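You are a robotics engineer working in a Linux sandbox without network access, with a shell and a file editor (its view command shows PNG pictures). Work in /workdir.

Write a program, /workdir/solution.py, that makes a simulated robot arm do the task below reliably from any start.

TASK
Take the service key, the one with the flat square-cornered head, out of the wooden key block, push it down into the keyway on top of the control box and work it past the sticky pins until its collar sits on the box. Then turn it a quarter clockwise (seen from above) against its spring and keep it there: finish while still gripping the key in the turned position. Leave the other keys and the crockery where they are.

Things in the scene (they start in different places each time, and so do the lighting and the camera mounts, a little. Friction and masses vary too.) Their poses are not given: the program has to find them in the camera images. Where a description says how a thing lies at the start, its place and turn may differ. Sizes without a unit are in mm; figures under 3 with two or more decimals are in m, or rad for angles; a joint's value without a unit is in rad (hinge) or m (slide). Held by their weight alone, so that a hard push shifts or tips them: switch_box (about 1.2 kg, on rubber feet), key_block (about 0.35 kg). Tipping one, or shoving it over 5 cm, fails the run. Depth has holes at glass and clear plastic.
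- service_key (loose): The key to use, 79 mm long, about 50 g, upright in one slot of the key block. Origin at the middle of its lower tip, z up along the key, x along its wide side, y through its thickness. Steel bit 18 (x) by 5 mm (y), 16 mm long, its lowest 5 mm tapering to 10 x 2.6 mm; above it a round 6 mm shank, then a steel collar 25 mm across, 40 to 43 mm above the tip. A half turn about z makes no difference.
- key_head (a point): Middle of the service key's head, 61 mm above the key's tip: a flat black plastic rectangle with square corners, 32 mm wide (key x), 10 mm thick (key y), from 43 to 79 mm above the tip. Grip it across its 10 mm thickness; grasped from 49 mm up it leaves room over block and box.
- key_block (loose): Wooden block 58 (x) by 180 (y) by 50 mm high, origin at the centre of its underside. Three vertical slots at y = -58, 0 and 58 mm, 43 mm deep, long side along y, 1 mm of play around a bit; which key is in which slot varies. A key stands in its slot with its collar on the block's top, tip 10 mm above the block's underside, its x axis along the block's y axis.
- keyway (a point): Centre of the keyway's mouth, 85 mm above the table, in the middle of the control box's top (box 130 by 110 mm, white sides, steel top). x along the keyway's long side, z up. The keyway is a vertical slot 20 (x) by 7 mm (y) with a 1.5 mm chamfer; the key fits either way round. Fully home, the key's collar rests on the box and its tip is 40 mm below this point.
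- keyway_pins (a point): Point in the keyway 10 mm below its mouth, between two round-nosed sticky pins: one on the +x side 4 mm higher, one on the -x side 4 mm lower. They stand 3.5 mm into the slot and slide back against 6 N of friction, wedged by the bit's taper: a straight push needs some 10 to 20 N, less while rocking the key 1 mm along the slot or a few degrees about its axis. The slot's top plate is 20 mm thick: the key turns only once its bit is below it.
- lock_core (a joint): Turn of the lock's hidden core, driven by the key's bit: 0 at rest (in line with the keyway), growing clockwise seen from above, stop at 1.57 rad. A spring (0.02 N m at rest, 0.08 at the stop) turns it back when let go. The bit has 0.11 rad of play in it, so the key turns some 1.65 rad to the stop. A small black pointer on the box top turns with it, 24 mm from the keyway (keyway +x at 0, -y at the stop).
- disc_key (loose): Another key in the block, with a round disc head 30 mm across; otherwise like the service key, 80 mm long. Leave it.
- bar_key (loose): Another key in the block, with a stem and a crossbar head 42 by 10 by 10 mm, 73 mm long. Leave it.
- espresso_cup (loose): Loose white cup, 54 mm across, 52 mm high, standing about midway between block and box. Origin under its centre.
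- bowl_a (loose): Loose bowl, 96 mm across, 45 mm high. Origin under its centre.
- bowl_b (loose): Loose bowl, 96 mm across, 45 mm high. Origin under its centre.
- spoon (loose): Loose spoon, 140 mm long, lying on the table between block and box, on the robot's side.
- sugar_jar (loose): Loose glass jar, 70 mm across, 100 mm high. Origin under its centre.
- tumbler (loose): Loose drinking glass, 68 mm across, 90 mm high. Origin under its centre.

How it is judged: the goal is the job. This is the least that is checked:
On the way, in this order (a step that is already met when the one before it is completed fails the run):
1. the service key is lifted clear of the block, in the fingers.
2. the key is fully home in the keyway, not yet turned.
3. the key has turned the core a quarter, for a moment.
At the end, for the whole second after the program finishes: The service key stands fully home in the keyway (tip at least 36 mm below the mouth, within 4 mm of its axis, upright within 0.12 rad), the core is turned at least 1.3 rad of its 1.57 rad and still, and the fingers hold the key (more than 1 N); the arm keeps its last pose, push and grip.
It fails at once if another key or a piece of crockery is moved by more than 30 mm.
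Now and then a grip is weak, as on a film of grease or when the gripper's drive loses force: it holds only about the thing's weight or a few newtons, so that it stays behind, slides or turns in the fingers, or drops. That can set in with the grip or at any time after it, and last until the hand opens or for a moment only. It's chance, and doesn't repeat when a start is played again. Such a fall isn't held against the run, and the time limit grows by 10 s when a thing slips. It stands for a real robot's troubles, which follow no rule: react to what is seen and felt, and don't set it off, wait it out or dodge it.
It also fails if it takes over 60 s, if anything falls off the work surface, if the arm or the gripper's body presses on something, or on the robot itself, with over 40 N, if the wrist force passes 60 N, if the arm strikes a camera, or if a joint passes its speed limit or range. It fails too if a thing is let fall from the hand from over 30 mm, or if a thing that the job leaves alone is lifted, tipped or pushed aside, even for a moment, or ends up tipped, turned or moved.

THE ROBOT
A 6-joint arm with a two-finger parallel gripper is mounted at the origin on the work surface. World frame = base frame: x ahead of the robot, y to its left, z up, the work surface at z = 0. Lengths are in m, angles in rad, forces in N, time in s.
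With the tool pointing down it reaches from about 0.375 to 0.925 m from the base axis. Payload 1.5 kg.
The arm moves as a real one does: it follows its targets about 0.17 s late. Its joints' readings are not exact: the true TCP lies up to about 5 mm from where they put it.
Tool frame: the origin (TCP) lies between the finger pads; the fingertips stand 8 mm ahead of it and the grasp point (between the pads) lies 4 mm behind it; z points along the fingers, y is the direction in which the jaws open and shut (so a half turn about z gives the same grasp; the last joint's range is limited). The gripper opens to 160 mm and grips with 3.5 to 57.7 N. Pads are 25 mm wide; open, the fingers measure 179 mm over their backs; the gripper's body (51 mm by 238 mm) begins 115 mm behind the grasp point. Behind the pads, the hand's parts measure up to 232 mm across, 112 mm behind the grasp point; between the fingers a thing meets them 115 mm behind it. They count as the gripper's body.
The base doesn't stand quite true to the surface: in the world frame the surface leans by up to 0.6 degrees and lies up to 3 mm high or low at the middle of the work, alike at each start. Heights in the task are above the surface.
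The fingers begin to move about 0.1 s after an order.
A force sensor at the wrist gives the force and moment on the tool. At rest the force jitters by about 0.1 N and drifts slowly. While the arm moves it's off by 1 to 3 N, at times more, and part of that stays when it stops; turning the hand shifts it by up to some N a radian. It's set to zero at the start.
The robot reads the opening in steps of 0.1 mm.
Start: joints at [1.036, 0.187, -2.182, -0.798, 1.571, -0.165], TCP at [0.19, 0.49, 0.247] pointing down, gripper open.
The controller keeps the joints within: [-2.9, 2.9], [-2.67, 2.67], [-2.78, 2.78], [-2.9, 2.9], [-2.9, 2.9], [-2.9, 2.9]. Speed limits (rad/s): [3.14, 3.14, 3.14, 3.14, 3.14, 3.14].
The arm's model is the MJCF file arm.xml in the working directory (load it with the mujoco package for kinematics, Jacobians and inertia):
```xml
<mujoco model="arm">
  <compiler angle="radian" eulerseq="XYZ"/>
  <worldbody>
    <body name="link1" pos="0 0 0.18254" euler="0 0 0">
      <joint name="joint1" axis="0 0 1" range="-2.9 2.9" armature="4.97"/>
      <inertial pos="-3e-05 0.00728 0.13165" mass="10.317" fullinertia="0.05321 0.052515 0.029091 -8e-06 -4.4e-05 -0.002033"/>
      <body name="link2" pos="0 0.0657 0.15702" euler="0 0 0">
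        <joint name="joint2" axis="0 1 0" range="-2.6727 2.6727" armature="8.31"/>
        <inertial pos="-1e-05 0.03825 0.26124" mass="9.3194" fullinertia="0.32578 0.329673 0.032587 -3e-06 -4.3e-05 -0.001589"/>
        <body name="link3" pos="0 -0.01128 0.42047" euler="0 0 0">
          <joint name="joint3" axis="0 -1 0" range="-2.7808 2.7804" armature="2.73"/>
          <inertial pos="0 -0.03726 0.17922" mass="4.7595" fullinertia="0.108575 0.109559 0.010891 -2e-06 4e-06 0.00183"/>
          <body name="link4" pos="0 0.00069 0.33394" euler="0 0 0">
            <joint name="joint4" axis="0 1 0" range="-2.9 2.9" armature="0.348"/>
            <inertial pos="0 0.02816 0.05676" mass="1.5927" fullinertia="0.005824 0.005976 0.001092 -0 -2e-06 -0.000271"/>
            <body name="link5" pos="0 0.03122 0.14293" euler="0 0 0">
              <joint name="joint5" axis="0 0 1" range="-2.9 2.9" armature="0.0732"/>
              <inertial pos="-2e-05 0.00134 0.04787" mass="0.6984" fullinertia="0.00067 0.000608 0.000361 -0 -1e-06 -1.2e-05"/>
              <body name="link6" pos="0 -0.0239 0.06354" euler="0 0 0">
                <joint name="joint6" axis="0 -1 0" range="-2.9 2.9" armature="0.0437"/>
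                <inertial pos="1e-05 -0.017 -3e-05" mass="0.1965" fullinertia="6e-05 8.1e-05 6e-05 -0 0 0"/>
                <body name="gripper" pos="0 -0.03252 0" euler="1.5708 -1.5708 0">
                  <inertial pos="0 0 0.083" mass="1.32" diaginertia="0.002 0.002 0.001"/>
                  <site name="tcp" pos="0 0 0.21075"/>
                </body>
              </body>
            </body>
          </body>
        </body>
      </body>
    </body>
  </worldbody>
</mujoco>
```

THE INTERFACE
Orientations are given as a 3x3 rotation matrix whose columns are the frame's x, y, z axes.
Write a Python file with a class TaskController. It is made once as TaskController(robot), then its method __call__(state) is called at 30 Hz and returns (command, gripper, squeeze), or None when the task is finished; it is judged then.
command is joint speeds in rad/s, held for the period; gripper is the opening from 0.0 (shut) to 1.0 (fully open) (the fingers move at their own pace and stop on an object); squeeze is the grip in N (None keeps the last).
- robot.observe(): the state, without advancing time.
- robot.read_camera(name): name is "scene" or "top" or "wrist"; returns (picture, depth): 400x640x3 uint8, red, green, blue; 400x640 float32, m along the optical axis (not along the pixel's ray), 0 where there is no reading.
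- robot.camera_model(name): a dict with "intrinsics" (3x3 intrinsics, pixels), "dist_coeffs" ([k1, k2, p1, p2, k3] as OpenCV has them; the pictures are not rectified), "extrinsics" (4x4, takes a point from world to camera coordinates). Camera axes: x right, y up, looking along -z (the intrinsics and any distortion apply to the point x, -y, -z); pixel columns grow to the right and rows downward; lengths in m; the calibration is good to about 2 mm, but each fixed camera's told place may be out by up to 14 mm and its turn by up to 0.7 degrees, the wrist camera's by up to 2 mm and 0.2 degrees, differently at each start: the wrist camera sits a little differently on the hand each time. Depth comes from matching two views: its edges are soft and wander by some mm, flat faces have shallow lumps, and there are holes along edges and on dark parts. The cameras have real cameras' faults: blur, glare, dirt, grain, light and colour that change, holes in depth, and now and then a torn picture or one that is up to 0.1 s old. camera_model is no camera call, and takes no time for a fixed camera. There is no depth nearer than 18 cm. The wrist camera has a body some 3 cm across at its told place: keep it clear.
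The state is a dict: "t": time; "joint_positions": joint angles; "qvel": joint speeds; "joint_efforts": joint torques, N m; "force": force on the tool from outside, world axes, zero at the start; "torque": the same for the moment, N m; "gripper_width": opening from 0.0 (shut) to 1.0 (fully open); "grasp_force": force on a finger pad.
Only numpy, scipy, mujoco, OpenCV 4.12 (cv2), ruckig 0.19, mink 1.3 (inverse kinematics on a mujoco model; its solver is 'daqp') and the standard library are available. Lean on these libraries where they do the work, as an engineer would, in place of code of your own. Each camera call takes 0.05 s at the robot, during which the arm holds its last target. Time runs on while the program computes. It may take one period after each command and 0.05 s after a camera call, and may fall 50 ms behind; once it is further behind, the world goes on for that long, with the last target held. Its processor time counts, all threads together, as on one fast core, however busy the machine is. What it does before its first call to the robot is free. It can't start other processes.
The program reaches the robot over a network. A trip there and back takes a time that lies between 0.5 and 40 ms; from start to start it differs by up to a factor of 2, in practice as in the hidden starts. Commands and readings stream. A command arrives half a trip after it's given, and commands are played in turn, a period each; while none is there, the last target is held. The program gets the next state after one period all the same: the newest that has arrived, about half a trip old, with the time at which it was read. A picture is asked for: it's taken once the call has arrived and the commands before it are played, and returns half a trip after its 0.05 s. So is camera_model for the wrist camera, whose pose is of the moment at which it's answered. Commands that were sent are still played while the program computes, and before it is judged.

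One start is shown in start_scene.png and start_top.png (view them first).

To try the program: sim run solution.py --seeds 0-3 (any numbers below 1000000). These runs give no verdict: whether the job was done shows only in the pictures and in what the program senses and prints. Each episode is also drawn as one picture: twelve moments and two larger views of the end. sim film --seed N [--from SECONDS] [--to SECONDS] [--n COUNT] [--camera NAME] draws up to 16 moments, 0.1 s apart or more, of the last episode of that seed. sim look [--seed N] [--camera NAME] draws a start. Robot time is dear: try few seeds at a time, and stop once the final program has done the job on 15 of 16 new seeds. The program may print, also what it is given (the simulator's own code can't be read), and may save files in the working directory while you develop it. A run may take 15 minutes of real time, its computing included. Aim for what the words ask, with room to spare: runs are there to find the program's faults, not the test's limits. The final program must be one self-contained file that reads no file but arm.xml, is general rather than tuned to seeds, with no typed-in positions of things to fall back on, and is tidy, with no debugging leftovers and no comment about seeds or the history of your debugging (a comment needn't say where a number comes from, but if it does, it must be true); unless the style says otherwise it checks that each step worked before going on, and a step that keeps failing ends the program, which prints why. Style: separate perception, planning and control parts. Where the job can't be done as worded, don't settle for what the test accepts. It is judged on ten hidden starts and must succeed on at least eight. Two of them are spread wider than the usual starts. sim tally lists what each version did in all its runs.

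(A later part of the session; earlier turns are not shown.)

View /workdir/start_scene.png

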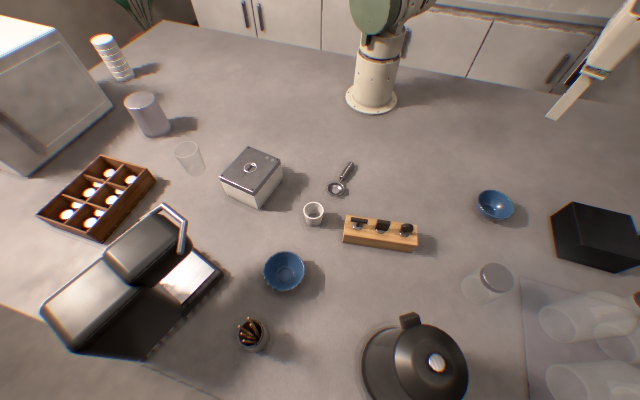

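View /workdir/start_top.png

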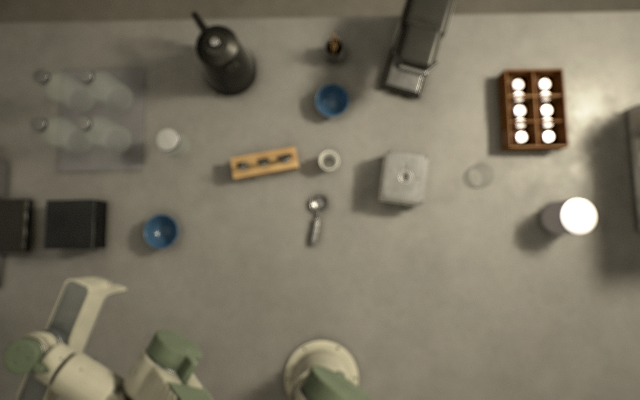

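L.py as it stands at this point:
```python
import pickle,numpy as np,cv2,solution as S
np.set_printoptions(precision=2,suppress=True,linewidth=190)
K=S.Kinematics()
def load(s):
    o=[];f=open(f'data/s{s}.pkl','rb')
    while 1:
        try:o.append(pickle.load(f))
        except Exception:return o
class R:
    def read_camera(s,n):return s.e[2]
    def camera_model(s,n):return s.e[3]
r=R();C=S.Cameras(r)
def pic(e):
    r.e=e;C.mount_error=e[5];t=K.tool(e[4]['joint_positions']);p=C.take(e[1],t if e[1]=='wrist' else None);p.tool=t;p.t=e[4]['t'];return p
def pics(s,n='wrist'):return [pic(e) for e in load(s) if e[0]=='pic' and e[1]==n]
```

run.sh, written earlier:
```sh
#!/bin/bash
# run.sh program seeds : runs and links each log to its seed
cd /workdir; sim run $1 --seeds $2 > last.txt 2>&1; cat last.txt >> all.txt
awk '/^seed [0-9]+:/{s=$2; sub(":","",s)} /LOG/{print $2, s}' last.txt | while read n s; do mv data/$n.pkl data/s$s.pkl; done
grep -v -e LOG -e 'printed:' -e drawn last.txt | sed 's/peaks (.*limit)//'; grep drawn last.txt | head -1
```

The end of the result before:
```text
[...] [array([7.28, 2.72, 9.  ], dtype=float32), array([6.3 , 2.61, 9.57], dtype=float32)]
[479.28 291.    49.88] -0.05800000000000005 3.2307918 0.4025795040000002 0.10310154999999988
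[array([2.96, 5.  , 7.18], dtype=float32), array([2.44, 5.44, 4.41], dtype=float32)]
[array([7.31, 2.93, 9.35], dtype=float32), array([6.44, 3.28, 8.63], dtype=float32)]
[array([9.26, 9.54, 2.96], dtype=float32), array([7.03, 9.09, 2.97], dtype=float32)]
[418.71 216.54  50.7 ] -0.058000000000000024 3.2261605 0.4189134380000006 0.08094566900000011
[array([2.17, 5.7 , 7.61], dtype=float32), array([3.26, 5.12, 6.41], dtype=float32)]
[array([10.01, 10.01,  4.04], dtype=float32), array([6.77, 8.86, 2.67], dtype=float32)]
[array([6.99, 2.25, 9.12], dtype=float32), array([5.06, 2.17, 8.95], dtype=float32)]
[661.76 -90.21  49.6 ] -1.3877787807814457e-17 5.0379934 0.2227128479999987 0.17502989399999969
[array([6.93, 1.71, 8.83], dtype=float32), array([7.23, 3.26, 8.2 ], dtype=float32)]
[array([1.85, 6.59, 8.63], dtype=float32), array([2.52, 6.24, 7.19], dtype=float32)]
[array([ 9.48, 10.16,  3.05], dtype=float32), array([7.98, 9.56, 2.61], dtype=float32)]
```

```bash
cd /workdir; ./run.sh dev.py 0-2; cat > tr.py <<'E'
from L import *
import sys
s,a,b,step=sys.argv[1],float(sys.argv[2]),float(sys.argv[3]),int(sys.argv[4]);fr=sys.argv[5] if len(sys.argv)>5 else 'box'
E=load(s);V={}
for e in E:
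    if e[0]=='say':V.update(e[3])
B=V[fr];hold=V['hold'];i=0
for e in E:
    if e[0]=='say' and a<=e[1]<=b:print('##',e[2])
    if e[0]=='st' and a<=e[1]['t']<=b:
        i+=1
        if i%step:continue
        st=e[1];T=K.tool(st['joint_positions']);k=S.inverse(B)@T@S.inverse(hold);c=S.inverse(B)@K.tool(e[2])@S.inverse(hold)
        R=T[:3,:3];w=(np.r_[st['force']@R,st['torque']@R]-e[3]).reshape(2,3)@(B[:3,:3].T@R).T
        print('%.2f'%st['t'],'cmd',c[:3,3]*1000,'tip',k[:3,3]*1000,'yaw %.3f %.3f'%(S.heading(c),S.heading(k)),'F',w[0],'M',w[1],'w %.1f g %.1f'%(st['gripper_width']*160,st['grasp_force']))
E
```

```text
seed 0: ran (27.5 s, 0.47 s of it while the program computed)
  : {'wrist_N': 13.62, 'joint_speed': 0.7}
      0.0 s  box [0.568 0.244] -0.39 0.91 block [ 0.488 -0.196] 0.13 0.89
      3.6 s  mount [-1.226  0.646  0.   ] box [0.558 0.243 0.086] -0.0006
      7.5 s  key 0.000 margin 4.44
     10.0 s  at key [ 0.542 -0.44   0.125]
     10.5 s  grip 0.0098 45.0 [-0.098 -0.413  0.289]
     11.8 s  lifted
     15.2 s  insert [-0.504 -0.409  3.416]
     21.5 s  home [  2.111   0.061 -40.85 ] [-0.992 -0.299  6.306]
     25.5 s  turned 1.7549999999999932 [ 4.232 -2.937  2.503] [0.899 0.944 0.066]
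seed 1: ran (5.8 s, 0.39 s of it while the program computed)
  : {'wrist_N': 1.94, 'joint_speed': 0.69}
      0.0 s  box [ 0.416 -0.084] 0.39 0.92 block [0.464 0.308] 0.00 0.86
      4.3 s  mount [-0.917 -0.928  0.   ] box [ 0.431 -0.105  0.087] -0.0030
      4.3 s  giving up: a pose is out of the arm's reach
seed 2: ran (27.07 s, 0.41 s of it while the program computed)
  : {'wrist_N': 15.5, 'joint_speed': 0.7}
      0.0 s  box [0.648 0.196] -0.39 0.88 block [ 0.672 -0.084] -0.26 0.89
      3.6 s  mount [-1.904  0.944  0.   ] box [0.639 0.196 0.083] 0.0045
      7.5 s  key -0.000 margin 3.68
      9.9 s  at key [ 0.292  1.428 -1.877]
     10.4 s  grip 0.0098 44.9 [-0.18   0.361 -0.108]
     11.7 s  lifted
     14.8 s  insert [1.213 0.834 5.885]
     21.1 s  home [  1.825   0.476 -38.353] [-1.687 -3.446  6.72 ]
     25.1 s  turned 1.7549999999999932 [-4.157  2.641  4.175] [1.133 0.596 0.137]
3 run
seed 0 drawn, picture: /workdir/pics/film_13_0.png
```

```bash
cd /workdir; python tr.py 0 14 27 4; python tr.py 2 13.5 17 4; cat > a7.py <<'E'
from L import *
import sys
rows=[]
for s in sys.argv[1:]:
    P=pics(s)[4:11]
    rows.append(np.hstack([cv2.resize(p.colour[160:340,210:340,::-1],None,fx=2,fy=2,interpolation=cv2.INTER_CUBIC) for p in P]))
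    r=[]
    for p in P:
        z=p.depth[160:340,210:340];im=cv2.applyColorMap(np.clip((z-.17)/.11*255,0,255).astype('u1'),cv2.COLORMAP_TURBO);im[z==0]=0;r.append(cv2.resize(im,None,fx=2,fy=2,interpolation=0))
    rows.append(np.hstack(r))
cv2.imwrite('pics/d.png',np.vstack(rows))
E
python a7.py 0 2
```

View /workdir/pics/d.png

```text
14.19 cmd [-0.   -0.   38.34] tip [-0.65 -1.19 38.08] yaw 0.000 -0.001 F [ 7.86 -9.96 -0.34] M [-0.37 -0.29 -0.1 ] w 9.8 g 45.0
14.32 cmd [-0.01 -0.01 28.72] tip [-0.55 -0.86 38.1 ] yaw 0.000 -0.001 F [  7.55 -10.    -0.52] M [-0.38 -0.25 -0.12] w 9.8 g 45.0
14.46 cmd [-0.01 -0.01 15.48] tip [ 1.25  0.63 34.04] yaw 0.000 -0.001 F [ 8.33 -9.81  0.67] M [-0.34 -0.3  -0.1 ] w 9.8 g 45.0
14.59 cmd [-0.   -0.    5.73] tip [-0.74 -0.73 19.95] yaw 0.000 -0.001 F [ 8.   -9.5  -0.72] M [-0.37 -0.27 -0.1 ] w 9.8 g 45.0
14.72 cmd [-0. -0.  4.] tip [-1.57 -1.34  7.62] yaw 0.000 -0.001 F [  7.96 -10.45  -0.84] M [-0.35 -0.31 -0.11] w 9.8 g 45.0
14.86 cmd [-0. -0.  4.] tip [-1.33 -1.16  3.05] yaw 0.000 -0.001 F [  7.72 -10.14  -0.95] M [-0.36 -0.29 -0.09] w 9.8 g 45.0
14.99 cmd [-0. -0.  4.] tip [-0.23 -0.37  3.63] yaw 0.000 -0.000 F [ 8.03 -9.76 -0.15] M [-0.36 -0.28 -0.1 ] w 9.8 g 45.0
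15.12 cmd [-0. -0.  4.] tip [-0.39 -0.49  3.49] yaw 0.000 -0.001 F [ 7.7  -9.89 -0.27] M [-0.35 -0.26 -0.11] w 9.8 g 45.0
## insert [-0.504 -0.409  3.416]
15.32 cmd [-0.   -0.    3.47] tip [-0.62 -0.5   3.19] yaw -0.000 -0.000 F [ 0.07 -0.14 -0.17] M [ 0.01 -0.01  0.01] w 9.8 g 45.0
15.46 cmd [-0.   -0.    2.41] tip [-0.59 -0.47  2.86] yaw -0.000 -0.000 F [0.25 0.09 0.27] M [ 0.   -0.    0.01] w 9.8 g 45.0
15.59 cmd [-0.   -0.    1.34] tip [-0.74 -0.57  1.78] yaw -0.000 -0.000 F [ 0.2  -0.38  0.05] M [ 0.01 -0.    0.01] w 9.8 g 45.0
15.72 cmd [-0.   -0.    0.27] tip [-0.81 -0.62  0.63] yaw -0.000 -0.000 F [ 0.44 -0.01  0.02] M [ 0.01 -0.01 -0.  ] w 9.8 g 45.0
15.86 cmd [-0.   -0.   -0.79] tip [-0.81 -0.58 -0.4 ] yaw -0.000 -0.000 F [ 0.19 -0.01 -0.22] M [-0.    0.    0.01] w 9.8 g 45.0
15.99 cmd [-0.   -0.   -1.86] tip [-0.78 -0.58 -1.42] yaw -0.000 -0.000 F [-0.03 -0.07  0.06] M [0.01 0.01 0.01] w 9.8 g 45.0
16.12 cmd [-0.   -0.   -2.92] tip [-0.79 -0.58 -2.5 ] yaw -0.000 -0.000 F [ 0.34  0.05 -0.3 ] M [0.01 0.01 0.  ] w 9.8 g 45.0
16.26 cmd [-0.   -0.   -3.99] tip [-0.8  -0.57 -3.54] yaw -0.000 -0.000 F [ 0.25 -0.03 -0.09] M [-0.   -0.01 -0.01] w 9.8 g 45.0
16.39 cmd [-0.   -0.   -5.05] tip [-0.78 -0.55 -4.59] yaw -0.000 -0.000 F [-0.03 -0.38  0.13] M [ 0.   -0.    0.02] w 9.8 g 45.0
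16.52 cmd [-0.   -0.   -6.12] tip [-0.77 -0.55 -5.66] yaw -0.000 -0.000 F [0.16 0.15 0.22] M [-0.01 -0.05  0.  ] w 9.8 g 45.0
16.66 cmd [-0.   -0.   -7.18] tip [-0.57 -0.58 -6.61] yaw -0.000 -0.000 F [ 0.51 -0.03  0.09] M [ 0.01 -0.13  0.01] w 9.8 g 45.0
16.79 cmd [-0.   -0.   -8.25] tip [-0.55 -0.61 -7.67] yaw -0.000 -0.000 F [ 0.7  -0.19 -0.31] M [-0.01 -0.17  0.  ] w 9.8 g 45.0
16.93 cmd [-0.   -0.   -9.31] tip [-0.53 -0.68 -8.75] yaw -0.000 -0.000 F [ 1.14 -0.09 -0.01] M [ 0.01 -0.2  -0.  ] w 9.8 g 45.0
17.06 cmd [ -0.    -0.   -10.32] tip [-0.55 -0.42 -9.62] yaw -0.000 -0.000 F [-0.04 -0.64  2.74] M [-0.14  0.08  0.  ] w 9.8 g 45.0
17.19 cmd [ -0.    -0.   -11.18] tip [ -0.51   0.05 -10.26] yaw 0.000 -0.000 F [-1.47 -0.96  5.28] M [-0.24  0.49 -0.01] w 9.8 g 45.0
17.32 cmd [ -0.01  -0.   -12.02] tip [ -0.57   0.4  -11.17] yaw -0.000 -0.000 F [-0.96  0.34  4.12] M [0.13 0.26 0.02] w 9.8 g 45.0
17.46 cmd [ -0.01  -0.   -12.97] tip [ -0.64  -0.12 -12.48] yaw -0.000 -0.000 F [0.39 0.55 2.29] M [ 0.19 -0.05 -0.01] w 9.8 g 45.0
17.59 cmd [ -0.01  -0.   -13.94] tip [ -0.63  -0.6  -13.61] yaw -0.000 -0.000 F [0.64 0.43 2.01] M [ 0.11 -0.14  0.02] w 9.8 g 45.0
17.73 cmd [ -0.01  -0.   -14.92] tip [ -0.63  -0.79 -14.62] yaw -0.000 -0.000 F [ 0.25 -0.08  2.44] M [ 0.   -0.13  0.  ] w 9.8 g 45.0
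17.86 cmd [ -0.01  -0.   -15.81] tip [ -0.51  -0.68 -15.33] yaw -0.000 -0.000 F [-0.23 -0.13  4.25] M [-0.13  0.07  0.02] w 9.8 g 45.0
17.99 cmd [ -0.01  -0.   -16.63] tip [ -0.19  -0.26 -15.85] yaw -0.000 -0.000 F [-0.31 -0.03  5.92] M [-0.04  0.1   0.  ] w 9.8 g 45.0
18.12 cmd [ -0.01  -0.   -17.42] tip [  0.1    0.   -16.37] yaw -0.000 -0.000 F [-0.07  0.19  5.99] M [0.03 0.03 0.01] w 9.8 g 45.0
18.26 cmd [ -0.01  -0.   -18.2 ] tip [  0.4    0.3  -16.88] yaw -0.000 -0.000 F [-0.17 -0.16  7.45] M [-0.02  0.12 -0.02] w 9.8 g 45.0
18.39 cmd [ -0.01  -0.   -18.97] tip [  0.55   0.49 -17.47] yaw -0.000 -0.000 F [0.03 0.02 7.59] M [0.05 0.05 0.01] w 9.8 g 45.0
18.52 cmd [ -0.01  -0.   -19.7 ] tip [  0.74   0.58 -18.1 ] yaw -0.000 -0.000 F [0.1  0.02 7.89] M [0.07 0.05 0.01] w 9.8 g 45.0
18.66 cmd [ -0.01  -0.   -20.47] tip [  0.74   0.42 -18.93] yaw -0.000 -0.000 F [1.6  0.96 3.77] M [ 0.26 -0.36 -0.01] w 9.8 g 45.0
18.79 cmd [  0.04  -0.   -21.42] tip [  0.52  -0.49 -20.5 ] yaw -0.000 -0.001 F [3.52 0.83 2.18] M [ 0.26 -0.95  0.01] w 9.8 g 45.0
18.93 cmd [  0.14  -0.   -22.4 ] tip [  0.41  -0.71 -21.58] yaw -0.000 -0.001 F [4.35 1.1  1.78] M [ 0.34 -1.21  0.01] w 9.8 g 45.0
19.06 cmd [  0.27  -0.   -23.41] tip [  0.37  -0.76 -22.6 ] yaw -0.000 -0.001 F [5.03 1.04 1.7 ] M [ 0.4  -1.44  0.02] w 9.8 g 45.0
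19.19 cmd [  0.43  -0.   -24.42] tip [  0.38  -0.74 -23.63] yaw -0.000 -0.001 F [5.18 1.4  1.33] M [ 0.38 -1.52  0.02] w 9.8 g 45.0
19.32 cmd [  0.58  -0.   -25.44] tip [  0.39  -0.72 -24.7 ] yaw -0.000 -0.001 F [5.38 1.34 0.81] M [ 0.36 -1.5   0.01] w 9.8 g 45.0
19.46 cmd [  0.72  -0.   -26.46] tip [  0.43  -0.72 -25.77] yaw -0.000 -0.001 F [5.05 1.18 1.18] M [ 0.35 -1.45  0.01] w 9.8 g 45.0
19.59 cmd [  0.88  -0.   -27.48] tip [  0.45  -0.7  -26.85] yaw -0.000 -0.000 F [5.16 1.35 0.96] M [ 0.33 -1.43  0.01] w 9.8 g 45.0
19.73 cmd [  1.02  -0.   -28.5 ] tip [  0.49  -0.7  -27.93] yaw -0.000 -0.000 F [4.85 1.09 1.26] M [ 0.32 -1.36  0.01] w 9.8 g 45.0
19.86 cmd [  1.16  -0.   -29.52] tip [  0.42  -0.71 -29.06] yaw -0.000 -0.000 F [5.08 0.94 1.12] M [ 0.31 -1.39  0.01] w 9.8 g 45.0
19.99 cmd [  1.3   -0.   -30.55] tip [  0.3   -0.71 -30.23] yaw -0.000 -0.000 F [5.33 1.42 0.42] M [ 0.39 -1.4   0.02] w 9.8 g 45.0
20.12 cmd [  1.43  -0.   -31.62] tip [ -0.71  -0.8  -31.95] yaw -0.000 -0.000 F [ 3.99  1.13 -1.32] M [ 0.41 -1.03 -0.01] w 9.8 g 45.0
20.26 cmd [  1.49  -0.   -32.68] tip [ -0.91  -0.75 -33.1 ] yaw -0.000 -0.000 F [2.54 0.83 0.32] M [ 0.2  -0.65  0.02] w 9.8 g 45.0
20.39 cmd [  1.5   -0.   -33.73] tip [ -0.87  -0.75 -34.11] yaw -0.000 -0.000 F [1.51 0.43 0.5 ] M [ 0.15 -0.37  0.  ] w 9.8 g 45.0
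20.52 cmd [  1.5   -0.   -34.79] tip [ -0.81  -0.74 -35.14] yaw -0.000 -0.000 F [0.71 0.28 0.19] M [ 0.13 -0.12 -0.01] w 9.8 g 45.0
20.66 cmd [  1.5   -0.   -35.86] tip [ -0.54  -0.73 -36.06] yaw -0.000 -0.000 F [ 0.23  0.4  -0.31] M [ 0.13  0.   -0.01] w 9.8 g 45.0
20.79 cmd [  1.5   -0.   -36.92] tip [  0.03  -0.77 -36.82] yaw -0.000 -0.000 F [ 0.23  0.25 -0.  ] M [0.15 0.   0.01] w 9.8 g 45.0
20.93 cmd [  1.5   -0.   -37.98] tip [  0.34  -0.75 -37.72] yaw -0.000 -0.000 F [-0.04  0.3  -0.24] M [ 0.12  0.01 -0.01] w 9.8 g 45.0
21.06 cmd [  1.5   -0.   -39.04] tip [  0.58  -0.74 -38.67] yaw -0.000 -0.000 F [0.15 0.03 0.07] M [0.12 0.   0.01] w 9.8 g 45.0
21.19 cmd [  1.5   -0.   -40.09] tip [  0.77  -0.74 -39.64] yaw -0.000 -0.001 F [0.39 0.11 0.23] M [ 0.03 -0.01  0.  ] w 9.8 g 45.0
21.32 cmd [  1.5   -0.   -41.16] tip [  0.96  -0.72 -40.58] yaw -0.000 -0.001 F [ 0.33 -0.04 -0.13] M [ 0.02 -0.01 -0.01] w 9.8 g 45.0
21.46 cmd [  1.5   -0.   -41.89] tip [  1.69  -0.21 -40.84] yaw -0.000 -0.000 F [-0.54 -0.07  3.72] M [-0.09  0.13 -0.  ] w 9.8 g 45.0
## home [  2.111   0.061 -40.85 ] [-0.992 -0.299  6.306]
21.59 cmd [  1.5   -0.   -42.11] tip [  2.48   0.32 -40.85] yaw -0.000 -0.000 F [-1.02 -0.82  8.1 ] M [-0.25  0.32  0.02] w 9.8 g 45.0
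21.73 cmd [  1.5   -0.   -42.11] tip [  2.8    0.47 -40.9 ] yaw -0.000 -0.000 F [-1.9  -1.58 10.91] M [-0.5   0.58  0.02] w 9.8 g 45.0
21.86 cmd [  1.5   -0.   -42.11] tip [  2.87   0.48 -40.89] yaw -0.000 -0.000 F [-2.25 -2.03 11.1 ] M [-0.57  0.66 -0.  ] w 9.8 g 45.0
21.99 cmd [  1.5   -0.   -42.11] tip [  2.87   0.49 -40.88] yaw -0.000 -0.000 F [-2.24 -1.91 11.23] M [-0.58  0.69  0.  ] w 9.8 g 45.0
22.19 cmd [  1.48  -0.01 -41.93] tip [  2.98   0.47 -40.87] yaw -0.107 -0.006 F [-1.22 -1.03  9.66] M [-0.42  0.39  0.04] w 9.8 g 45.0
22.32 cmd [  1.48  -0.01 -41.81] tip [  3.19   0.35 -40.88] yaw -0.213 -0.069 F [ 0.61 -0.37  8.53] M [-0.29  0.04  0.03] w 9.8 g 45.0
22.46 cmd [  1.48  -0.02 -41.65] tip [  3.41  -0.19 -40.89] yaw -0.320 -0.164 F [-0.25 -2.06 10.46] M [-0.75  0.3   0.07] w 9.8 g 45.0
22.59 cmd [  1.48  -0.09 -41.45] tip [  3.54  -0.47 -40.88] yaw -0.427 -0.268 F [-0.36 -3.79 12.55] M [-1.05  0.49  0.07] w 9.8 g 45.0
22.73 cmd [  1.48  -0.22 -41.21] tip [  3.64  -0.79 -40.9 ] yaw -0.533 -0.375 F [-0.02 -4.93 13.81] M [-1.27  0.65  0.07] w 9.8 g 45.0
22.86 cmd [  1.49  -0.31 -40.99] tip [  3.54  -0.93 -40.87] yaw -0.640 -0.481 F [ 2.46 -3.15 10.85] M [-1.11  0.4   0.09] w 9.8 g 45.0
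22.99 cmd [  1.51  -0.38 -40.83] tip [  3.32  -1.02 -40.88] yaw -0.747 -0.587 F [ 1.49 -3.67 10.33] M [-1.06  0.42  0.11] w 9.8 g 45.0
23.12 cmd [  1.51  -0.49 -40.62] tip [  2.73  -1.05 -40.92] yaw -0.853 -0.694 F [ 1.22 -4.47 12.54] M [-1.18  0.83  0.09] w 9.8 g 45.0
23.26 cmd [  1.51  -0.63 -40.4 ] tip [  2.22  -1.02 -40.88] yaw -0.960 -0.800 F [ 1.03 -5.21 12.51] M [-1.18  1.03  0.07] w 9.8 g 45.0
23.39 cmd [  1.51  -0.78 -40.18] tip [  1.73  -1.01 -40.87] yaw -1.067 -0.907 F [ 1.2  -5.47 12.23] M [-1.21  1.19  0.07] w 9.8 g 45.0
23.52 cmd [  1.51  -0.93 -39.97] tip [  1.26  -1.03 -40.85] yaw -1.173 -1.013 F [ 1.55 -5.24 10.98] M [-1.15  1.21  0.09] w 9.8 g 45.0
23.66 cmd [  1.56  -1.1  -39.79] tip [  0.96  -1.05 -40.86] yaw -1.280 -1.120 F [ 1.95 -5.99  9.49] M [-0.93  1.05  0.08] w 9.8 g 45.0
23.79 cmd [  1.6   -1.26 -39.65] tip [  0.77  -1.06 -40.83] yaw -1.387 -1.227 F [ 3.62 -5.06  8.96] M [-0.75  0.9   0.08] w 9.8 g 45.0
23.93 cmd [  1.71  -1.43 -39.54] tip [  0.57  -1.05 -40.83] yaw -1.493 -1.333 F [ 4.64 -6.13  7.25] M [-0.61  0.8   0.08] w 9.8 g 45.0
24.06 cmd [  1.82  -1.6  -39.47] tip [  0.4   -1.08 -40.84] yaw -1.535 -1.439 F [ 3.9  -5.98  6.23] M [-0.51  0.78  0.07] w 9.8 g 45.0
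24.19 cmd [  1.94  -1.78 -39.4 ] tip [  0.35  -1.07 -40.82] yaw -1.555 -1.506 F [ 4.46 -6.19  6.34] M [-0.41  0.72  0.07] w 9.8 g 45.0
24.32 cmd [  2.08  -1.96 -39.34] tip [  0.3   -1.08 -40.82] yaw -1.575 -1.539 F [ 4.81 -6.06  6.28] M [-0.3   0.67  0.07] w 9.8 g 45.0
24.46 cmd [  2.2   -2.14 -39.3 ] tip [  0.28  -1.1  -40.81] yaw -1.595 -1.562 F [ 4.68 -6.02  5.23] M [-0.17  0.66  0.07] w 9.8 g 45.0
24.59 cmd [  2.36  -2.27 -39.3 ] tip [  0.22  -1.12 -40.74] yaw -1.615 -1.584 F [ 5.71 -3.73  3.56] M [0.33 0.47 0.05] w 9.8 g 45.0
24.73 cmd [  2.52  -2.31 -39.36] tip [  0.16  -1.2  -40.73] yaw -1.635 -1.605 F [ 5.02 -2.27  1.04] M [0.85 0.41 0.07] w 9.8 g 45.0
24.86 cmd [  2.68  -2.35 -39.44] tip [  0.54  -1.87 -40.76] yaw -1.655 -1.625 F [ 5.78 -2.6   1.53] M [0.76 0.54 0.06] w 9.8 g 45.0
24.99 cmd [  2.82  -2.39 -39.51] tip [  0.57  -1.87 -40.74] yaw -1.675 -1.645 F [ 4.83 -2.94  1.75] M [0.86 0.66 0.05] w 9.8 g 45.0
25.12 cmd [  2.95  -2.43 -39.57] tip [  0.58  -1.88 -40.73] yaw -1.695 -1.665 F [ 4.67 -2.73  1.97] M [0.88 0.74 0.06] w 9.8 g 45.0
25.26 cmd [  3.08  -2.48 -39.62] tip [  0.57  -1.87 -40.73] yaw -1.715 -1.685 F [ 4.64 -2.89  2.23] M [0.89 0.8  0.07] w 9.8 g 45.0
25.39 cmd [  3.19  -2.53 -39.66] tip [  0.57  -1.85 -40.74] yaw -1.735 -1.705 F [ 4.18 -2.77  2.45] M [0.9  0.87 0.06] w 9.8 g 45.0
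## turned 1.7549999999999932 [ 4.232 -2.937  2.503] [0.899 0.944 0.066]
25.52 cmd [  3.3   -2.58 -39.7 ] tip [  0.57  -1.86 -40.74] yaw -1.755 -1.725 F [ 4.23 -2.94  2.5 ] M [0.9  0.94 0.07] w 9.8 g 45.0
25.66 cmd [  3.3   -2.58 -39.7 ] tip [  1.08  -2.51 -40.76] yaw -1.755 -1.743 F [ 4.68 -3.7   2.23] M [0.68 0.7  0.12] w 9.8 g 45.0
25.79 cmd [  3.3   -2.58 -39.7 ] tip [  1.11  -2.56 -40.75] yaw -1.755 -1.751 F [ 4.76 -3.88  2.44] M [0.69 0.71 0.15] w 9.8 g 45.0
25.93 cmd [  3.3   -2.58 -39.7 ] tip [  1.12  -2.56 -40.74] yaw -1.755 -1.753 F [ 4.81 -3.98  2.67] M [0.67 0.7  0.14] w 9.8 g 45.0
26.06 cmd [  3.3   -2.58 -39.7 ] tip [  1.11  -2.53 -40.73] yaw -1.755 -1.754 F [ 4.69 -4.07  2.82] M [0.68 0.71 0.15] w 9.8 g 45.0
13.71 cmd [-0.   -0.   39.79] tip [ 0.88  0.43 41.28] yaw 0.000 0.000 F [-2.16 -1.54 -0.39] M [-0.01 -0.03 -0.03] w 9.8 g 44.9
13.84 cmd [-0.01 -0.   34.53] tip [ 1.07  0.43 41.28] yaw 0.000 -0.000 F [-1.93 -1.64 -0.43] M [-0.02 -0.   -0.03] w 9.8 g 44.9
13.97 cmd [-0.01 -0.01 22.1 ] tip [ 2.7   1.29 39.89] yaw 0.000 -0.000 F [-1.8  -1.28  0.73] M [ 0.01 -0.04 -0.02] w 9.8 g 44.9
14.11 cmd [-0.01 -0.    9.61] tip [ 1.95  1.03 29.58] yaw 0.000 -0.000 F [-0.8  -1.39  0.24] M [-0.02 -0.02 -0.03] w 9.8 g 44.9
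14.24 cmd [-0.   -0.    4.23] tip [ 0.36  0.31 15.41] yaw 0.000 -0.000 F [-2.39 -1.61 -0.89] M [-0.02 -0.03 -0.03] w 9.8 g 44.9
14.38 cmd [-0. -0.  4.] tip [-0.13  0.11  6.55] yaw 0.000 0.000 F [-1.63 -1.76 -1.35] M [-0.03 -0.01 -0.01] w 9.8 g 44.9
14.51 cmd [-0. -0.  4.] tip [1.01 0.72 5.74] yaw 0.000 0.000 F [-1.98 -1.56 -0.57] M [-0.02 -0.03 -0.03] w 9.8 g 44.9
14.64 cmd [-0. -0.  4.] tip [1.46 0.94 6.07] yaw 0.000 0.000 F [-2.13 -1.07 -0.23] M [-0.01 -0.02 -0.02] w 9.8 g 44.9
14.78 cmd [-0. -0.  4.] tip [1.18 0.83 5.87] yaw 0.000 0.000 F [-2.06 -1.49 -0.2 ] M [-0.02 -0.03 -0.02] w 9.8 g 44.9
## insert [1.213 0.834 5.885]
14.99 cmd [-0.   -0.    2.93] tip [1.07 0.72 5.51] yaw -0.000 0.000 F [-0.08 -0.26 -0.01] M [ 0.   -0.01 -0.01] w 9.8 g 44.9
15.12 cmd [-0.   -0.    1.87] tip [1.09 0.73 4.84] yaw -0.000 0.000 F [-0.12  0.01  0.24] M [-0.   -0.   -0.01] w 9.8 g 44.9
15.26 cmd [-0.   -0.    0.81] tip [0.89 0.67 3.58] yaw -0.000 0.000 F [-0.39 -0.04 -0.05] M [ 0. -0.  0.] w 9.8 g 44.9
15.39 cmd [-0.   -0.   -0.25] tip [0.9  0.7  2.52] yaw -0.000 0.000 F [-0.06 -0.2   0.22] M [ 0.   -0.01  0.  ] w 9.8 g 44.9
15.53 cmd [-0.  -0.  -1.3] tip [0.96 0.69 1.52] yaw -0.000 0.000 F [ 0.01 -0.32  0.19] M [ 0.   -0.03  0.01] w 9.8 g 44.9
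15.66 cmd [-0.   -0.   -2.36] tip [0.94 0.69 0.47] yaw -0.000 0.000 F [ 0.02 -0.07  0.08] M [-0. -0.  0.] w 9.8 g 44.9
15.79 cmd [-0.   -0.   -3.42] tip [ 0.94  0.69 -0.61] yaw -0.000 0.000 F [-0.13 -0.18  0.34] M [-0.01  0.01 -0.01] w 9.8 g 44.9
15.93 cmd [-0.   -0.   -4.47] tip [ 0.96  0.71 -1.64] yaw -0.000 0.000 F [ 0.13 -0.04  0.39] M [-0.01 -0.01  0.01] w 9.8 g 44.9
16.06 cmd [-0.   -0.   -5.52] tip [ 0.99  0.61 -2.68] yaw -0.000 0.000 F [-0.05 -0.22  0.42] M [-0.07 -0.01 -0.02] w 9.8 g 44.9
16.19 cmd [-0.   -0.   -6.58] tip [ 0.98  0.48 -3.78] yaw -0.000 0.000 F [-0.02 -0.63  0.29] M [-0.15  0.07  0.01] w 9.8 g 44.9
16.32 cmd [-0.   -0.   -7.59] tip [ 0.79  0.5  -4.85] yaw -0.000 0.000 F [-1.51 -1.33  2.6 ] M [-0.39  0.57  0.  ] w 9.8 g 44.9
16.46 cmd [-0.08 -0.03 -8.46] tip [ 0.58  0.6  -5.75] yaw 0.000 0.001 F [-4.95 -2.63  5.78] M [-0.73  1.39  0.02] w 9.8 g 44.9
16.59 cmd [-0.25 -0.1  -9.22] tip [ 0.28  0.58 -6.76] yaw 0.000 0.001 F [-5.48 -3.05  6.33] M [-0.84  1.7   0.02] w 9.8 g 44.9
16.73 cmd [ -0.43  -0.15 -10.02] tip [-0.16  0.58 -7.8 ] yaw 0.000 0.001 F [-6.08 -3.1   6.2 ] M [-0.79  1.73  0.02] w 9.8 g 44.9
16.86 cmd [ -0.58  -0.2  -10.9 ] tip [-0.73  0.5  -9.12] yaw 0.000 0.001 F [-3.94 -1.81  1.8 ] M [-0.37  1.13 -0.01] w 9.8 g 44.9
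16.99 cmd [ -0.67  -0.2  -11.9 ] tip [ -0.88   0.48 -10.12] yaw 0.000 0.001 F [-3.96 -1.75  1.61] M [-0.42  1.22 -0.  ] w 9.8 g 44.9
```

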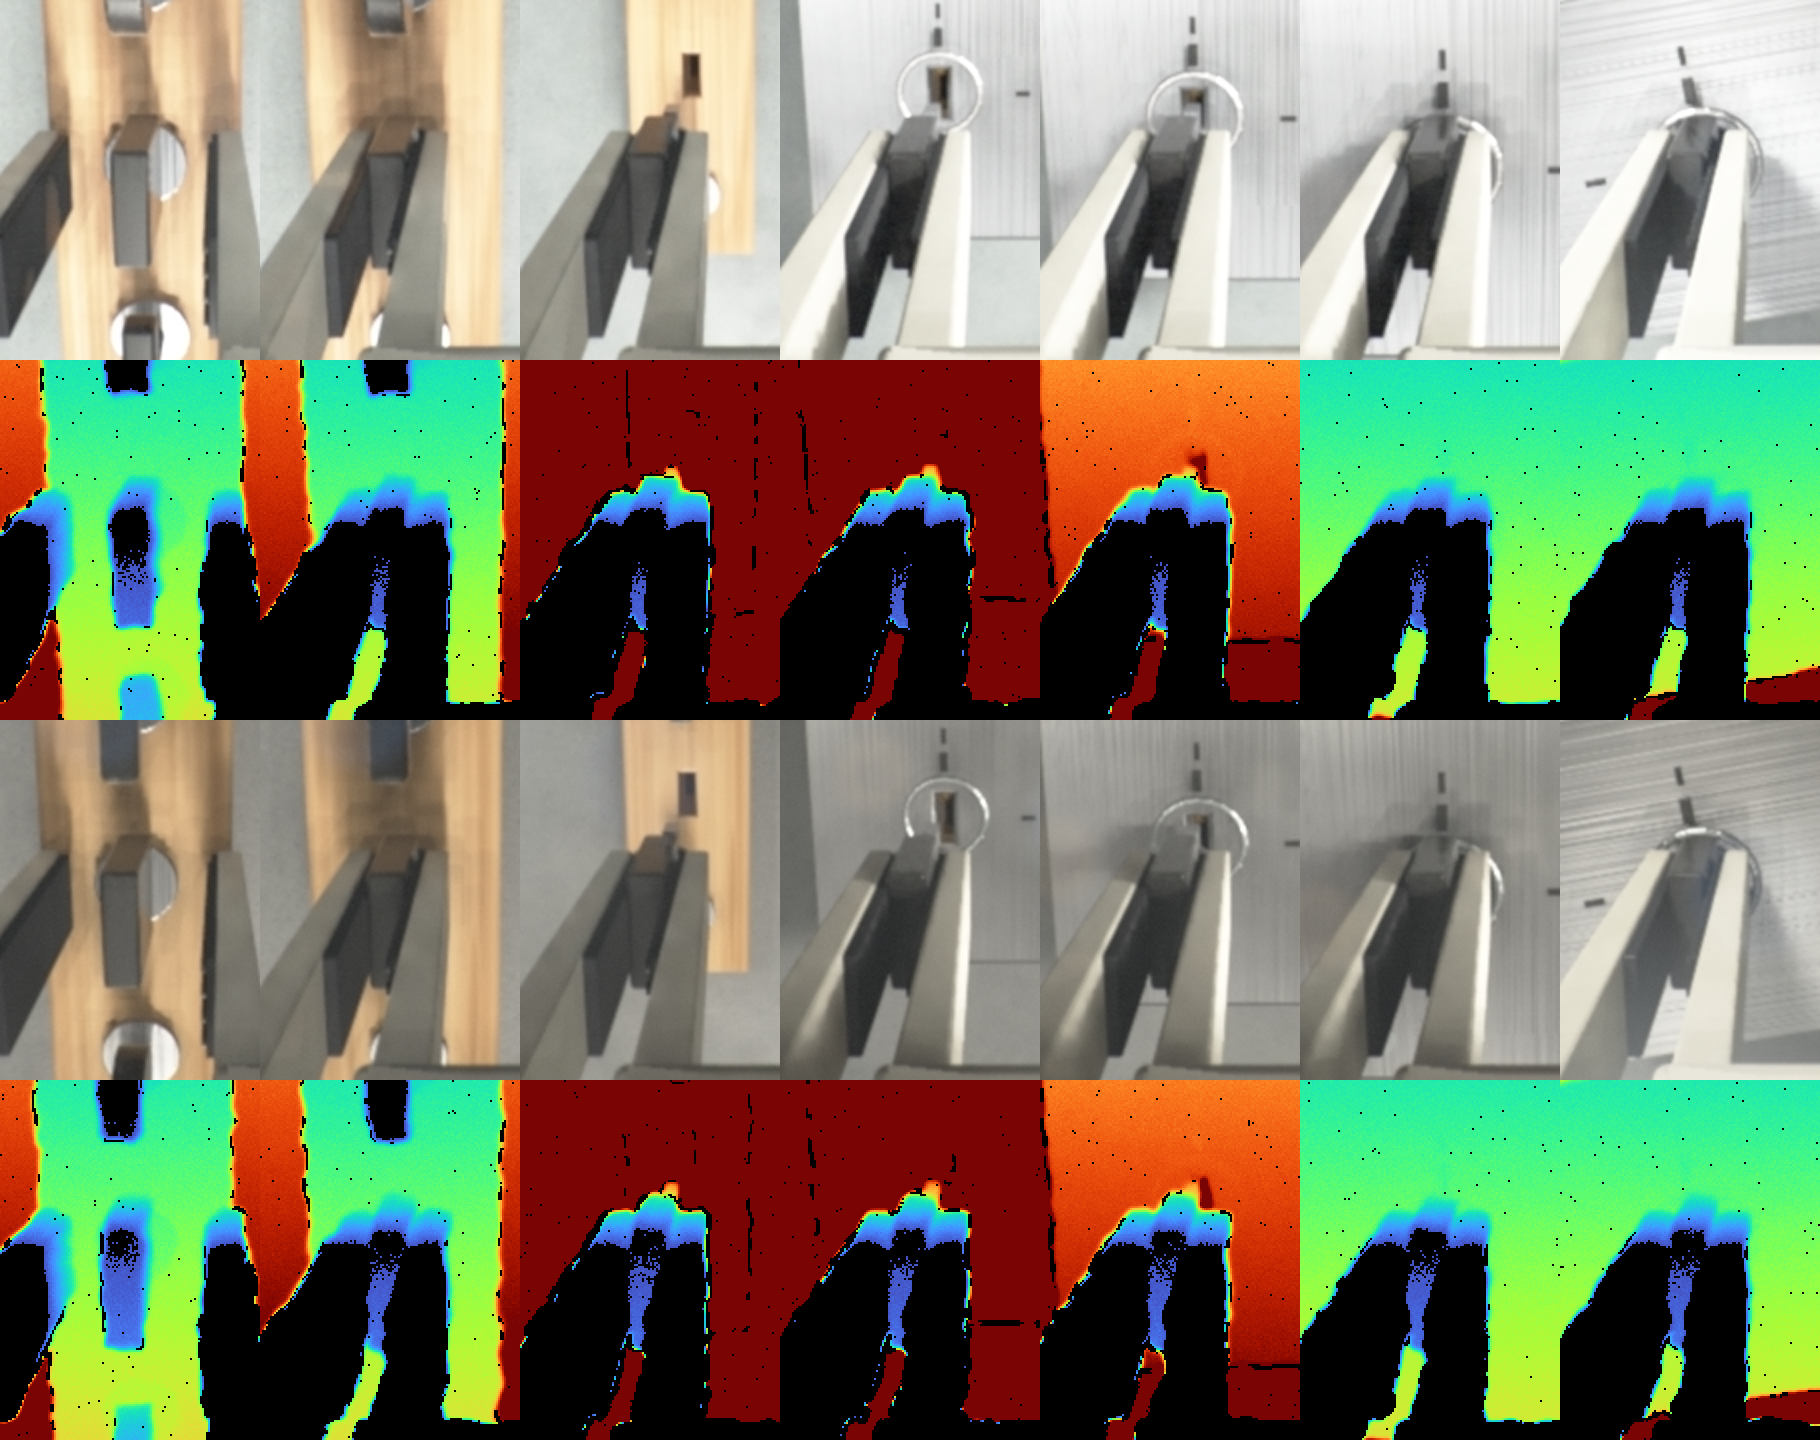

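```bash
cd /workdir; cat > a8.py <<'E'
from L import *
import sys
rows=[]
for s in sys.argv[1:]:
    r=[]
    for p in pics(s)[5:11]:
        P,_=p.points(p.tool@S.inverse(S.grasp()));P=P[(abs(P[:,0])<.04)&(abs(P[:,1])<.003)&(P[:,2]>-.02)&(P[:,2]<.1)]
        im=np.full((480,320,3),255,'u1');f=lambda x,z:(int(160+x*4000),int(400-z*4000))
        for a in((-.016,.043,.016,.079),(-.009,0,.009,.016),(-.0125,.04,.0125,.043)):cv2.rectangle(im,f(*a[:2]),f(*a[2:]),(0,0,255))
        for q in P:cv2.circle(im,f(q[0],q[2]),1,(0,0,0))
        r.append(im)
    rows.append(np.hstack(r))
    E=load(s);B=[e[3]['box'] for e in E if e[0]=='say' and 'box' in e[3]][0]
    for p in pics(s)[7:11]:
        try:b=S.inverse(B)@S.fit_top_face(p,B,S.BOX_SIZE,.085);print(b[:3,3]*1000,S.heading(b)*100)
        except Exception as e:print(e)
cv2.imwrite('pics/d.png',np.vstack(rows))
for s in '012':
  for e in load(s):
    if e[0]=='pic' and e[4]['t']<15.3:print(s,'%.1f %.2f'%(e[4]['t'],S.heading(K.tool(e[4]['joint_positions']))),e[4]['joint_positions'],e[4]['force'],e[4]['torque'])
E
python a8.py 0 2
```

View /workdir/pics/d.png

```text
[ 0.72  0.31 -0.02] -0.4660894040022933
[ 0.33  0.14 -0.47] -0.6179970885890711
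[ 0.56  0.02 -0.5 ] -0.1450061037389266
[ 1.29 -2.1  -0.45] -1.0837620533933503
[ 0.5   0.4  -0.12] -0.03978737535460375
[-0.12  0.23 -0.16] -0.11952131907557058
[-0.66  0.47  0.04] 0.7011102351690826
[-0.49 -1.59  0.08] 0.045906875932832325
0 0.0 1.20 [ 1.04  0.19 -2.19 -0.79  1.57 -0.17] [0. 0. 0.] [-0. -0.  0.]
0 1.9 1.18 [ 0.29  0.46 -2.15 -1.05  1.57 -0.89] [-0.05 -0.22 -0.21] [-0.02  0.03 -0.02]
0 3.6 -0.34 [ 0.28  0.44 -2.19 -1.06  1.57  0.62] [ 5.73 -8.18 -0.06] [-0.3  -0.19 -0.08]
0 5.9 1.70 [-0.44  0.61 -1.56 -0.12  1.28 -2.07] [-3.74 -0.4   0.97] [ 0.05 -0.57  0.01]
0 7.5 1.70 [-0.65  0.41 -2.26 -1.1   1.57 -2.35] [-3.43  0.21  0.07] [-0.03  0.13  0.01]
0 10.0 1.71 [-0.55  0.68 -2.33 -1.44  1.56 -2.25] [-3.7  -0.27  0.22] [-0.02  0.14  0.02]
0 10.5 1.71 [-0.55  0.68 -2.33 -1.44  1.56 -2.25] [-3.5  -0.23  0.3 ] [-0.    0.08  0.01]
0 11.8 1.71 [-0.55  0.33 -2.27 -1.04  1.56 -2.25] [-3.6  -0.9   0.66] [-0.01  0.13  0.01]
0 14.0 -0.34 [ 0.27  0.48 -2.02 -0.92  1.57  0.6 ] [ 5.67 -8.32 -0.36] [-0.29 -0.2  -0.11]
0 15.2 -0.34 [ 0.27  0.55 -2.04 -1.02  1.57  0.61] [ 5.75 -8.2   0.01] [-0.29 -0.2  -0.09]
1 0.0 1.20 [ 1.04  0.19 -2.19 -0.79  1.57 -0.17] [0. 0. 0.] [0.01 0.01 0.01]
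1 2.5 1.96 [-0.53  0.23 -2.63 -1.31  1.57 -2.5 ] [ 1.88  3.57 -0.15] [ 0.    0.01 -0.04]
1 4.3 0.31 [-0.56  0.25 -2.6  -1.28  1.56 -0.87] [-4.19 -0.75 -0.22] [-0.01  0.03 -0.02]
2 0.0 1.20 [ 1.04  0.19 -2.19 -0.79  1.57 -0.17] [0. 0. 0.] [-0.  0.  0.]
2 1.9 1.18 [ 0.18  0.55 -1.97 -0.96  1.57 -1.  ] [-0.15 -0.23 -0.26] [-0.02  0.04 -0.01]
2 3.6 -0.29 [ 0.16  0.53 -2.01 -0.98  1.57  0.45] [-2.28 -1.11 -0.06] [-0.01  0.02 -0.03]
2 5.6 1.31 [-0.36  0.9  -2.42 -2.3   1.62 -1.65] [-0.98  0.59  1.08] [ 0.15  0.65 -0.02]
2 7.5 1.31 [-0.33  0.58 -1.9  -0.91  1.57 -1.64] [ 0.08  0.14 -0.03] [-0.04  0.01  0.  ]
2 9.9 1.30 [-0.26  0.81 -1.87 -1.11  1.57 -1.56] [ 0.05 -0.12 -0.16] [-0.02  0.02 -0.01]
2 10.4 1.30 [-0.26  0.81 -1.87 -1.11  1.57 -1.56] [-0.28 -0.08 -0.27] [-0.03  0.01 -0.01]
2 11.7 1.30 [-0.26  0.57 -1.83 -0.83  1.57 -1.56] [-0.1  -0.25  0.15] [-0.03 -0.01  0.  ]
2 13.6 -0.29 [ 0.17  0.58 -1.82 -0.82  1.57  0.46] [-2.76 -1.27 -0.74] [ 0.01 -0.01 -0.03]
2 14.8 -0.29 [ 0.17  0.64 -1.84 -0.92  1.57  0.46] [-2.28 -0.87 -0.68] [-0.01  0.01 -0.03]
```

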